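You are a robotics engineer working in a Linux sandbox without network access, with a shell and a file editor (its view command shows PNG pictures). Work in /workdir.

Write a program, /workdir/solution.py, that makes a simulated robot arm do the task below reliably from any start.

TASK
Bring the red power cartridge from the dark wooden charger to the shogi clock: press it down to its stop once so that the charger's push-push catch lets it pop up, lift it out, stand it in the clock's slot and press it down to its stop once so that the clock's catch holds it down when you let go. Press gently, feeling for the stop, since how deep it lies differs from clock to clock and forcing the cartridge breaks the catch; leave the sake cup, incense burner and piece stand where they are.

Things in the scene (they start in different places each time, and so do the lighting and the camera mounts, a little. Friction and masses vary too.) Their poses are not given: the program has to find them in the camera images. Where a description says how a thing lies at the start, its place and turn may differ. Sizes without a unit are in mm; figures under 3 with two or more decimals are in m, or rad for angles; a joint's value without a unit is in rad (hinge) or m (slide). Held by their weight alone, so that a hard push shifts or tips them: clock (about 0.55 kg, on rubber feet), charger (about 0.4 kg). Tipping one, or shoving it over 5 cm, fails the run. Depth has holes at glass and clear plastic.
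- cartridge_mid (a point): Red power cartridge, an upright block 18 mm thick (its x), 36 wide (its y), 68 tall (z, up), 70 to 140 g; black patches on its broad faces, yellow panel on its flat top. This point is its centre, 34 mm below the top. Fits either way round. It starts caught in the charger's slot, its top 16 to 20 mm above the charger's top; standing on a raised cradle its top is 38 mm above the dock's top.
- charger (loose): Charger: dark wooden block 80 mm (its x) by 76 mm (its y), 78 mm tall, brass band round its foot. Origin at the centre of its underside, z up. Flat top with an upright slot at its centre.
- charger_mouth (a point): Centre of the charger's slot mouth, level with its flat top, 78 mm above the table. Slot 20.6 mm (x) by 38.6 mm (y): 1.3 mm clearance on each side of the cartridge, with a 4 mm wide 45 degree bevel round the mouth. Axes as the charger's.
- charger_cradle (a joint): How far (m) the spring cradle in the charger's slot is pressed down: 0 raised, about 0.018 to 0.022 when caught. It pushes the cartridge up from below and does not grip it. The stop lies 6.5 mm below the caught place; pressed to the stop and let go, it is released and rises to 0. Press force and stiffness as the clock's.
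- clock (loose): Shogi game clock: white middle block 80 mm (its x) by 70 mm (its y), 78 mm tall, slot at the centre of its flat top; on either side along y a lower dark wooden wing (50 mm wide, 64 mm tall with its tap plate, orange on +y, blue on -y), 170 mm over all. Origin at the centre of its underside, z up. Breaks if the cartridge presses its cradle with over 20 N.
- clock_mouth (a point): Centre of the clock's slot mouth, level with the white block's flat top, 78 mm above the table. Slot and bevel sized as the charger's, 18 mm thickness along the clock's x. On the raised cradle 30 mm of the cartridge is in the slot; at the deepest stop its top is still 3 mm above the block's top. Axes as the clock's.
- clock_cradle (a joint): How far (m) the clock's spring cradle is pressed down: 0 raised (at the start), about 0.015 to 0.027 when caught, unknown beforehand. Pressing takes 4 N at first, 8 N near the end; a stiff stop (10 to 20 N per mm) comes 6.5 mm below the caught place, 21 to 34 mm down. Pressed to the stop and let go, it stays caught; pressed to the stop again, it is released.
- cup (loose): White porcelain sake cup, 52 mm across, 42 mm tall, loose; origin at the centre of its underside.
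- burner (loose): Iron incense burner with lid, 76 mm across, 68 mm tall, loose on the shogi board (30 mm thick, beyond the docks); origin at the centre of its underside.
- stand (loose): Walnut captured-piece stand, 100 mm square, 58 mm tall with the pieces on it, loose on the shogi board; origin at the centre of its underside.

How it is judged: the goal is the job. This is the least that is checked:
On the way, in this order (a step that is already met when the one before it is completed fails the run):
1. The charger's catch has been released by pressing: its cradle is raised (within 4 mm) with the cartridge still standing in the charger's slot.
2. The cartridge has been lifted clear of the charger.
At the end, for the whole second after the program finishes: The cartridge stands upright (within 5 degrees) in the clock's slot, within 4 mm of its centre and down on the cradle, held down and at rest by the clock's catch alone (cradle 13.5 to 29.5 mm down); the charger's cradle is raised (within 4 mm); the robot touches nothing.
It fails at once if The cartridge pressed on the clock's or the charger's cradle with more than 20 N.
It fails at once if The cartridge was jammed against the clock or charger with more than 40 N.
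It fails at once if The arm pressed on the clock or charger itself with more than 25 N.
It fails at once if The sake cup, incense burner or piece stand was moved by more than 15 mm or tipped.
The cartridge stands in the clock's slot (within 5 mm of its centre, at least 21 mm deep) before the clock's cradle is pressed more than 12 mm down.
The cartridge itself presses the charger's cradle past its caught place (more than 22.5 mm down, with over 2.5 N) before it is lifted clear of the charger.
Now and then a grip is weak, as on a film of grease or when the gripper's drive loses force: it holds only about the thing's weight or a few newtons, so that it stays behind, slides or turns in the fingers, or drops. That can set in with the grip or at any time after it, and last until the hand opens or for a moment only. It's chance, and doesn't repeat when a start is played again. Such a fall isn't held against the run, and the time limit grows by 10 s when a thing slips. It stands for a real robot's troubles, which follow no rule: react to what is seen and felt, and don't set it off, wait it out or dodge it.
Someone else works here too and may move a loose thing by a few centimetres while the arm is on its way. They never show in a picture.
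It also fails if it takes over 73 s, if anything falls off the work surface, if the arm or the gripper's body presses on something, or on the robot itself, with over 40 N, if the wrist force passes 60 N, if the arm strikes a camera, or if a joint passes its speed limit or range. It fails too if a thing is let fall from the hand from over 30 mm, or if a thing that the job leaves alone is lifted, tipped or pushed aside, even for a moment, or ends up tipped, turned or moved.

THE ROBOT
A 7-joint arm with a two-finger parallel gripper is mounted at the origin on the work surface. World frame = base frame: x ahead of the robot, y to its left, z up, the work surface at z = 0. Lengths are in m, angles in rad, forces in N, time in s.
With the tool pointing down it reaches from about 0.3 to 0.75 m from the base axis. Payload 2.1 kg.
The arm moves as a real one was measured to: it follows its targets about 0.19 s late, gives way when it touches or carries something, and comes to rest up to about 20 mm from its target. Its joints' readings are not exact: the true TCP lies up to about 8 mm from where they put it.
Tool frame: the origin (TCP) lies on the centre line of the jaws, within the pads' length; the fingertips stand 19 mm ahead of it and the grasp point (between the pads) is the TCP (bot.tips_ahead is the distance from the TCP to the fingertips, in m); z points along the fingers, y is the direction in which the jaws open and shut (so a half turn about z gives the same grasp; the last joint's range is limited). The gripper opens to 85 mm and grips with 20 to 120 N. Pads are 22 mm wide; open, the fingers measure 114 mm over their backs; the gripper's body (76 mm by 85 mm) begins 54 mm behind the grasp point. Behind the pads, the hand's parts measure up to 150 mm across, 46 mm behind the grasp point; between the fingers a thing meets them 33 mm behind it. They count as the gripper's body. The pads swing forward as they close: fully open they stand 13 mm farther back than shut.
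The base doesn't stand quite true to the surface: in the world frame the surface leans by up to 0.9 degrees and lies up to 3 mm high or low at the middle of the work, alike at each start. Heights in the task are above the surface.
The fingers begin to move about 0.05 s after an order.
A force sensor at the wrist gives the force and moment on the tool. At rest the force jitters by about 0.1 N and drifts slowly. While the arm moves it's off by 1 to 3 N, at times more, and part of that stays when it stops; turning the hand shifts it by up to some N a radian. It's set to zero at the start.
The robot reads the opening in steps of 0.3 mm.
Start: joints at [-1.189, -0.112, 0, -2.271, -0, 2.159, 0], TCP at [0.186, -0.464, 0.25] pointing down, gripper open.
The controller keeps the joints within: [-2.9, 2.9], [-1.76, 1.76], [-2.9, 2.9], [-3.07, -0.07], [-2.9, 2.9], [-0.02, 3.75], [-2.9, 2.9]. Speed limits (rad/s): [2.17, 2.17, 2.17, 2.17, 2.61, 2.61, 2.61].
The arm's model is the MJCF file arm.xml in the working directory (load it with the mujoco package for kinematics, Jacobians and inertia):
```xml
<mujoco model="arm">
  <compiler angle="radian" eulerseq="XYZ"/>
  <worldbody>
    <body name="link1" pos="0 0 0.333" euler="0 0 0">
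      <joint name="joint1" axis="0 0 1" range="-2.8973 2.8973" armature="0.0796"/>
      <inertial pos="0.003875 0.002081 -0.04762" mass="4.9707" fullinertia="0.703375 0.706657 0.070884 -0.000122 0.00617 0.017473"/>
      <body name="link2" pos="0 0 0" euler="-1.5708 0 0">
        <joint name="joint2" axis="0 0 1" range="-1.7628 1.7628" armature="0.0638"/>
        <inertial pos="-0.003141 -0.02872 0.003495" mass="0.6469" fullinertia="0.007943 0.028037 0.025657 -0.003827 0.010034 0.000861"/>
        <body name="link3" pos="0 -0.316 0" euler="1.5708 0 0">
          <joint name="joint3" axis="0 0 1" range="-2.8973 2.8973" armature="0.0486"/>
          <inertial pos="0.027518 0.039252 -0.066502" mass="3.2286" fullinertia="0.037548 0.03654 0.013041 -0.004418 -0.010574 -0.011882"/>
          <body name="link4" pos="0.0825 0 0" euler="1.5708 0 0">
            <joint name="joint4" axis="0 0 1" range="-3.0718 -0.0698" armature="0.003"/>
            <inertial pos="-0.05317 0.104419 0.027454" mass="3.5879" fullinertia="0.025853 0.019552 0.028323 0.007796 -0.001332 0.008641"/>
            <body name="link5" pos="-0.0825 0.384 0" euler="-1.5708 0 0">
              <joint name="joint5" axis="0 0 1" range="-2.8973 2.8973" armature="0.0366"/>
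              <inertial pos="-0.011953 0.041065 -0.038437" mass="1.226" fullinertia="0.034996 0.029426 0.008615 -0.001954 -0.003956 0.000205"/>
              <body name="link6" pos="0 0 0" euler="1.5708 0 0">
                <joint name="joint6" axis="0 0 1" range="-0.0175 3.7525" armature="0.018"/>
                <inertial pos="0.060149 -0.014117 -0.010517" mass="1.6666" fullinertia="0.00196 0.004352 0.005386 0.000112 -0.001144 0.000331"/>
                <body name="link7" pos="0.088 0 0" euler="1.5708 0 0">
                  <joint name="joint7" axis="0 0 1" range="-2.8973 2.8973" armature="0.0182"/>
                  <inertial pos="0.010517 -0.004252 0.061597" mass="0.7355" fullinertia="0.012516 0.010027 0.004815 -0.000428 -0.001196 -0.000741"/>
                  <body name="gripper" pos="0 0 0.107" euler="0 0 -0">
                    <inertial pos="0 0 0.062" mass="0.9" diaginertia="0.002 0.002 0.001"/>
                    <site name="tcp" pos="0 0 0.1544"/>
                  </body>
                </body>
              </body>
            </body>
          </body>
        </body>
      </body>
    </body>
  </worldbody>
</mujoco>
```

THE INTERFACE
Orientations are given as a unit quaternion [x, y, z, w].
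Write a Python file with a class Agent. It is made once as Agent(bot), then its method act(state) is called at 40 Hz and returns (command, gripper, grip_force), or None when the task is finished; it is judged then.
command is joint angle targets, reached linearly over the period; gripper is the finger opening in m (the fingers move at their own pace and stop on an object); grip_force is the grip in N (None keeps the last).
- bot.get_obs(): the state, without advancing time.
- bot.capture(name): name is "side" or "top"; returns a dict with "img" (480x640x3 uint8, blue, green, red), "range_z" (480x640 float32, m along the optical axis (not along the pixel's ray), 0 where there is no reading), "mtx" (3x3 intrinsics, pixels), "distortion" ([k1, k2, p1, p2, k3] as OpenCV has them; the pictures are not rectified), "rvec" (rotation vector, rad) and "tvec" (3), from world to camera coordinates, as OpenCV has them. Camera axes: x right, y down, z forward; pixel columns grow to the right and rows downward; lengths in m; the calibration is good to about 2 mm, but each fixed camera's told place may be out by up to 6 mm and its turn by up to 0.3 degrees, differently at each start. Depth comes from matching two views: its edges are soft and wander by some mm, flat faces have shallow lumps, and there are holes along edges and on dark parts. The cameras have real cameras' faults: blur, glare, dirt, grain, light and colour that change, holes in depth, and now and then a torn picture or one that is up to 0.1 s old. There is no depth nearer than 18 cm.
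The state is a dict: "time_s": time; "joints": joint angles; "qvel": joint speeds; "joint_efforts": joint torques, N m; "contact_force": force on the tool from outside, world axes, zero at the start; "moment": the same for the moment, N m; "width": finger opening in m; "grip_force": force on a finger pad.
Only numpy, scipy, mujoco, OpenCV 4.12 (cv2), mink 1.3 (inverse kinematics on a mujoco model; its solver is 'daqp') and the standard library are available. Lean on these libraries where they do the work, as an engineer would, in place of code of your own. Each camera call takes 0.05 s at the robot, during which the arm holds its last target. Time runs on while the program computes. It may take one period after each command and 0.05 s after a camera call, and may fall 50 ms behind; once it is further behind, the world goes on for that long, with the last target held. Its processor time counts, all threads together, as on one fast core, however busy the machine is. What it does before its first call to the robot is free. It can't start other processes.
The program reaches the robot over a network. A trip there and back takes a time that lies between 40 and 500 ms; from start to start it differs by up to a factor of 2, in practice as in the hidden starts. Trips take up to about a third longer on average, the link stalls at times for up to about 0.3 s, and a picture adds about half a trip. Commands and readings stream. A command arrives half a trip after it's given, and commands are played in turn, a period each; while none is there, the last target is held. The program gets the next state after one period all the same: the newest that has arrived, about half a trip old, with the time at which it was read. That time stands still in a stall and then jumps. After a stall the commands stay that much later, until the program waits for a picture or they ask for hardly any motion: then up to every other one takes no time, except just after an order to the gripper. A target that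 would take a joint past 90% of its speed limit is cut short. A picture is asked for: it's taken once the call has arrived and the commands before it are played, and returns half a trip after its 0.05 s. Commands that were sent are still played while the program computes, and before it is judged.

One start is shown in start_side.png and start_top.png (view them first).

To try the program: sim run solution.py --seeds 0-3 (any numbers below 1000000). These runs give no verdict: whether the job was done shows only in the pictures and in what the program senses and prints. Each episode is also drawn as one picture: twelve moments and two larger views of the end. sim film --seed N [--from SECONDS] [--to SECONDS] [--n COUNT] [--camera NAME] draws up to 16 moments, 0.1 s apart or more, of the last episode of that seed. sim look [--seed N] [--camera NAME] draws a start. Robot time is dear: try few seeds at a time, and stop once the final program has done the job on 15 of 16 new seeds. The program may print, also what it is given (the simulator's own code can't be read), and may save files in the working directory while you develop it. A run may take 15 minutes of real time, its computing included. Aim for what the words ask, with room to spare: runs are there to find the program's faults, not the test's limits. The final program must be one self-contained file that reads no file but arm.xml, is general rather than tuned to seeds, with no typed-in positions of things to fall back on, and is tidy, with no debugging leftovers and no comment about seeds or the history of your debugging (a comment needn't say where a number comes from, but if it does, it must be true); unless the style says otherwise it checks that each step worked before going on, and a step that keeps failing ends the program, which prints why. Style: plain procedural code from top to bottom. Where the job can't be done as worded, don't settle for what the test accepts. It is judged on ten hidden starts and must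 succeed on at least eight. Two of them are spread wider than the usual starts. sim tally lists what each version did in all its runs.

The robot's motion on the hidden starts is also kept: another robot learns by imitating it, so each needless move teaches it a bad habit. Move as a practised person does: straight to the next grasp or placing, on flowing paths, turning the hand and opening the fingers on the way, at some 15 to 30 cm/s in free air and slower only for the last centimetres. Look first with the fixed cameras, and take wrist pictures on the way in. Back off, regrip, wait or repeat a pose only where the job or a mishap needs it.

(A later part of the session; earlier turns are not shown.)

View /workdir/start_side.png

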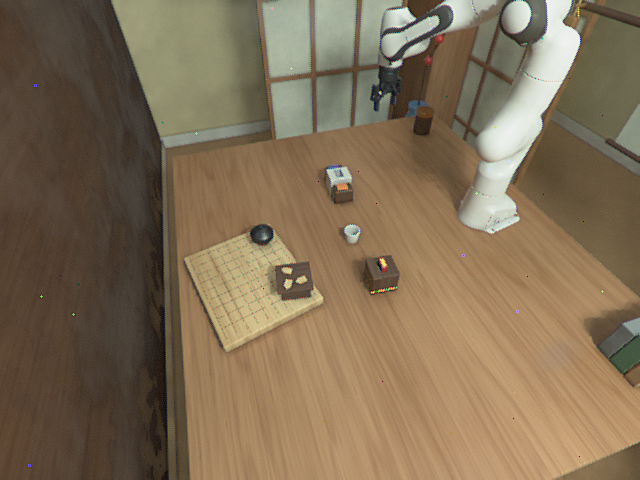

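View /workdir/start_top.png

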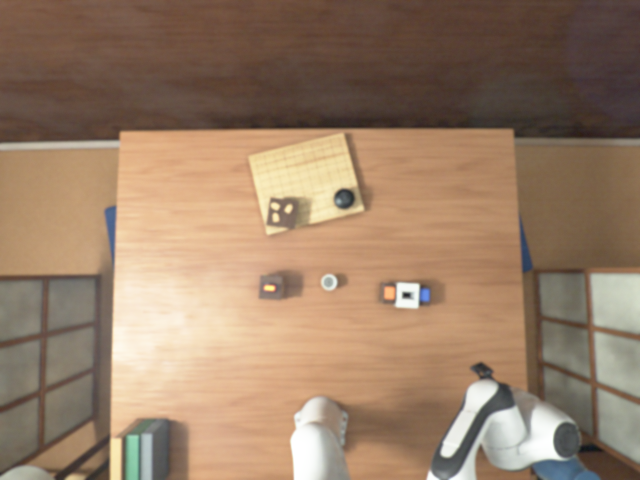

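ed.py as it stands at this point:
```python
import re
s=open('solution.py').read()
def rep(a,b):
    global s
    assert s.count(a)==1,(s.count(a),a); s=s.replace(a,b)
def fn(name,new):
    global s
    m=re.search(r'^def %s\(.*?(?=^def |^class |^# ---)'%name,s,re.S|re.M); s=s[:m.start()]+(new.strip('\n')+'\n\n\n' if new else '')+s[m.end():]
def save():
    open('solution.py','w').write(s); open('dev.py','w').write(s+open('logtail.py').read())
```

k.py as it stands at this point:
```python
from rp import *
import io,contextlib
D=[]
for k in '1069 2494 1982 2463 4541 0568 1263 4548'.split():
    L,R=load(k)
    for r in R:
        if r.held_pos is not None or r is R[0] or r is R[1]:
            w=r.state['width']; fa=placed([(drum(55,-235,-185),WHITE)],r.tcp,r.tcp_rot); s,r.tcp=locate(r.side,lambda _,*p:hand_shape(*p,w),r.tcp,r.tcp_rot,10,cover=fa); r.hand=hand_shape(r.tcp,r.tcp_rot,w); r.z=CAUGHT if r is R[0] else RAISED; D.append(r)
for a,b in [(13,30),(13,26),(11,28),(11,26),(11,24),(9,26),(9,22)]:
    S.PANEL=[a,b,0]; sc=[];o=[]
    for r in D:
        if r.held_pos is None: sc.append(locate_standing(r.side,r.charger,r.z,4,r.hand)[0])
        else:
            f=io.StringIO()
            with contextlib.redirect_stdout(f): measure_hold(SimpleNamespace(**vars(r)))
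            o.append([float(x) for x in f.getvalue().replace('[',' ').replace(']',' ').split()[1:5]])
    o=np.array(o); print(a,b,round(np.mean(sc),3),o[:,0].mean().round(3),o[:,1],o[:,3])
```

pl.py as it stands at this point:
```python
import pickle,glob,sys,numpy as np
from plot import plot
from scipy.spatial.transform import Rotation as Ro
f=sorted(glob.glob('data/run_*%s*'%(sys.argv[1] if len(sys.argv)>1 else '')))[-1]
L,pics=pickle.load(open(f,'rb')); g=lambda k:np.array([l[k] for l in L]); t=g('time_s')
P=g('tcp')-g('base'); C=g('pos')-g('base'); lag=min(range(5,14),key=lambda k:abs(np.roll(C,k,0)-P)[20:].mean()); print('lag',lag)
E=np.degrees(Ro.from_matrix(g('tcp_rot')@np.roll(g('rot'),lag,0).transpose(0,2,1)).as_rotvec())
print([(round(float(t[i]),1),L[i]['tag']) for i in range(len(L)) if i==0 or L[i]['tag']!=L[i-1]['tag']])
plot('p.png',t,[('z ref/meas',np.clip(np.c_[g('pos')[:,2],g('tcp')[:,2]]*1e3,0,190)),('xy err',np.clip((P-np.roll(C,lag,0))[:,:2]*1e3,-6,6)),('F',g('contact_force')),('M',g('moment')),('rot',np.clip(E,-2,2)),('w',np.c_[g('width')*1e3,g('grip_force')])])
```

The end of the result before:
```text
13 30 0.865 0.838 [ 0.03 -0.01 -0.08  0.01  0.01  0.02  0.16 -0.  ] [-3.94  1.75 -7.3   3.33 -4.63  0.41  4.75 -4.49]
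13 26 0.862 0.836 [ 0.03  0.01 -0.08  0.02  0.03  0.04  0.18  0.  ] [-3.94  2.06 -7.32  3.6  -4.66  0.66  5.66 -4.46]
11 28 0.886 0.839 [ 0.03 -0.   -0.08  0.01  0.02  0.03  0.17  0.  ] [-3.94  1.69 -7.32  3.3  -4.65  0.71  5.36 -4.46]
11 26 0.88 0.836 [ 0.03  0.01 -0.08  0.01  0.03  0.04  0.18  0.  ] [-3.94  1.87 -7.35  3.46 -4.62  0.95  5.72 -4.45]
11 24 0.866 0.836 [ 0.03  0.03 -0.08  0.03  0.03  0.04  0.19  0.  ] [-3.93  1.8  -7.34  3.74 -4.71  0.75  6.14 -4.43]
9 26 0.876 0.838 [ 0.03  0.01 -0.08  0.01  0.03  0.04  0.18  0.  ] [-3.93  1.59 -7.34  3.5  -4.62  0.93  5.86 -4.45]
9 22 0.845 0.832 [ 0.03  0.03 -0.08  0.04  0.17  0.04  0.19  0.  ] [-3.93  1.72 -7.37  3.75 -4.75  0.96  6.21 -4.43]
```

```bash
cd /workdir; python - <<'E'
from ed import *
rep('PANEL','[11, 28, 0]'); save()
E
sed -i '/^for a,b in/,$d' k.py; cat >> k.py <<'E'
for r in D:
    if r.held_pos is not None:
        a=[];b=[]
        for an in .1*np.arange(-5,6):
            rot=r.tcp_rot@turn(an,JAW_AXIS); p,rot=r.tcp+rot@r.held_pos,rot@r.held_rot
            a.append(match(r.side,cartridge_shape(r.side.eye,p,rot),10,cover=r.hand,channels=REDNESS)[0]); b.append(locate(r.side,cartridge_shape,p,rot,10,cover=r.hand,channels=REDNESS)[0])
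        print(np.array(a),np.array(b),np.degrees(np.arcsin(((r.side.eye-r.tcp)@r.tcp_rot)[1]/np.linalg.norm(r.side.eye-r.tcp))).round())
E
python k.py; python pl.py 1263
```

```text
[0.45 0.52 0.54 0.57 0.68 0.74 0.73 0.68 0.64 0.64 0.61] [0.46 0.54 0.63 0.68 0.73 0.75 0.72 0.59 0.48 0.41 0.33] -35.0
[0.72 0.74 0.76 0.8  0.84 0.87 0.84 0.78 0.67 0.71 0.69] [0.72 0.75 0.76 0.81 0.85 0.88 0.86 0.79 0.67 0.73 0.7 ] -1.0
[0.49 0.55 0.62 0.73 0.8  0.77 0.77 0.74 0.7  0.63 0.53] [0.67 0.72 0.76 0.8  0.82 0.83 0.8  0.68 0.47 0.48 0.35] -25.0
[0.77 0.76 0.77 0.82 0.84 0.87 0.85 0.77 0.62 0.63 0.66] [0.75 0.74 0.8  0.84 0.88 0.91 0.88 0.81 0.63 0.67 0.64] 1.0
[0.63 0.68 0.68 0.67 0.74 0.81 0.78 0.76 0.74 0.6  0.44] [0.65 0.66 0.69 0.72 0.79 0.81 0.83 0.76 0.66 0.45 0.27] -11.0
[0.81 0.83 0.84 0.85 0.86 0.91 0.89 0.86 0.78 0.71 0.67] [0.81 0.82 0.85 0.87 0.9  0.92 0.89 0.88 0.85 0.57 0.49] -8.0
[0.64 0.71 0.72 0.75 0.8  0.79 0.81 0.83 0.75 0.78 0.69] [0.74 0.77 0.8  0.81 0.83 0.83 0.84 0.79 0.68 0.53 0.35] -13.0
[0.43 0.45 0.49 0.63 0.74 0.8  0.75 0.7  0.67 0.76 0.75] [0.6  0.63 0.69 0.73 0.78 0.8  0.73 0.48 0.54 0.51 0.43] -29.0
lag 10
[(0.0, 'pop_up/move'), (2.5, 'pop_up/look/wait'), (2.6, 'pop_up/press/move'), (3.5, 'pop_up/press'), (5.8, 'pop_up/move'), (7.0, 'pop_up/look/wait'), (7.2, 'stand_in_clock/carry_to_clock/move'), (8.2, 'stand_in_clock/carry_to_clock/grip'), (8.7, 'stand_in_clock/carry_to_clock/move'), (10.6, 'stand_in_clock/let_go/wait'), (10.7, 'stand_in_clock/look/wait'), (11.4, 'stand_in_clock/stand_up/search/move'), (13.3, 'stand_in_clock/stand_up/move'), (15.6, 'stand_in_clock/stand_up/look/wait'), (15.7, 'stand_in_clock/carry_to_clock/move'), (17.4, 'stand_in_clock/carry_to_clock/grip'), (17.9, 'stand_in_clock/carry_to_clock/move'), (20.7, 'stand_in_clock/insert/look/wait'), (20.8, 'stand_in_clock/insert/lower_into_slot/move'), (21.9, 'stand_in_clock/insert/lower_into_slot'), (23.7, 'stand_in_clock/let_go/wait'), (23.8, 'stand_in_clock/move'), (24.5, 'stand_in_clock/look/wait'),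 (24.7, 'latch/press/move'), (25.4, 'latch/press'), (28.0, 'latch/move'), (29.2, 'latch/look/wait')]
```

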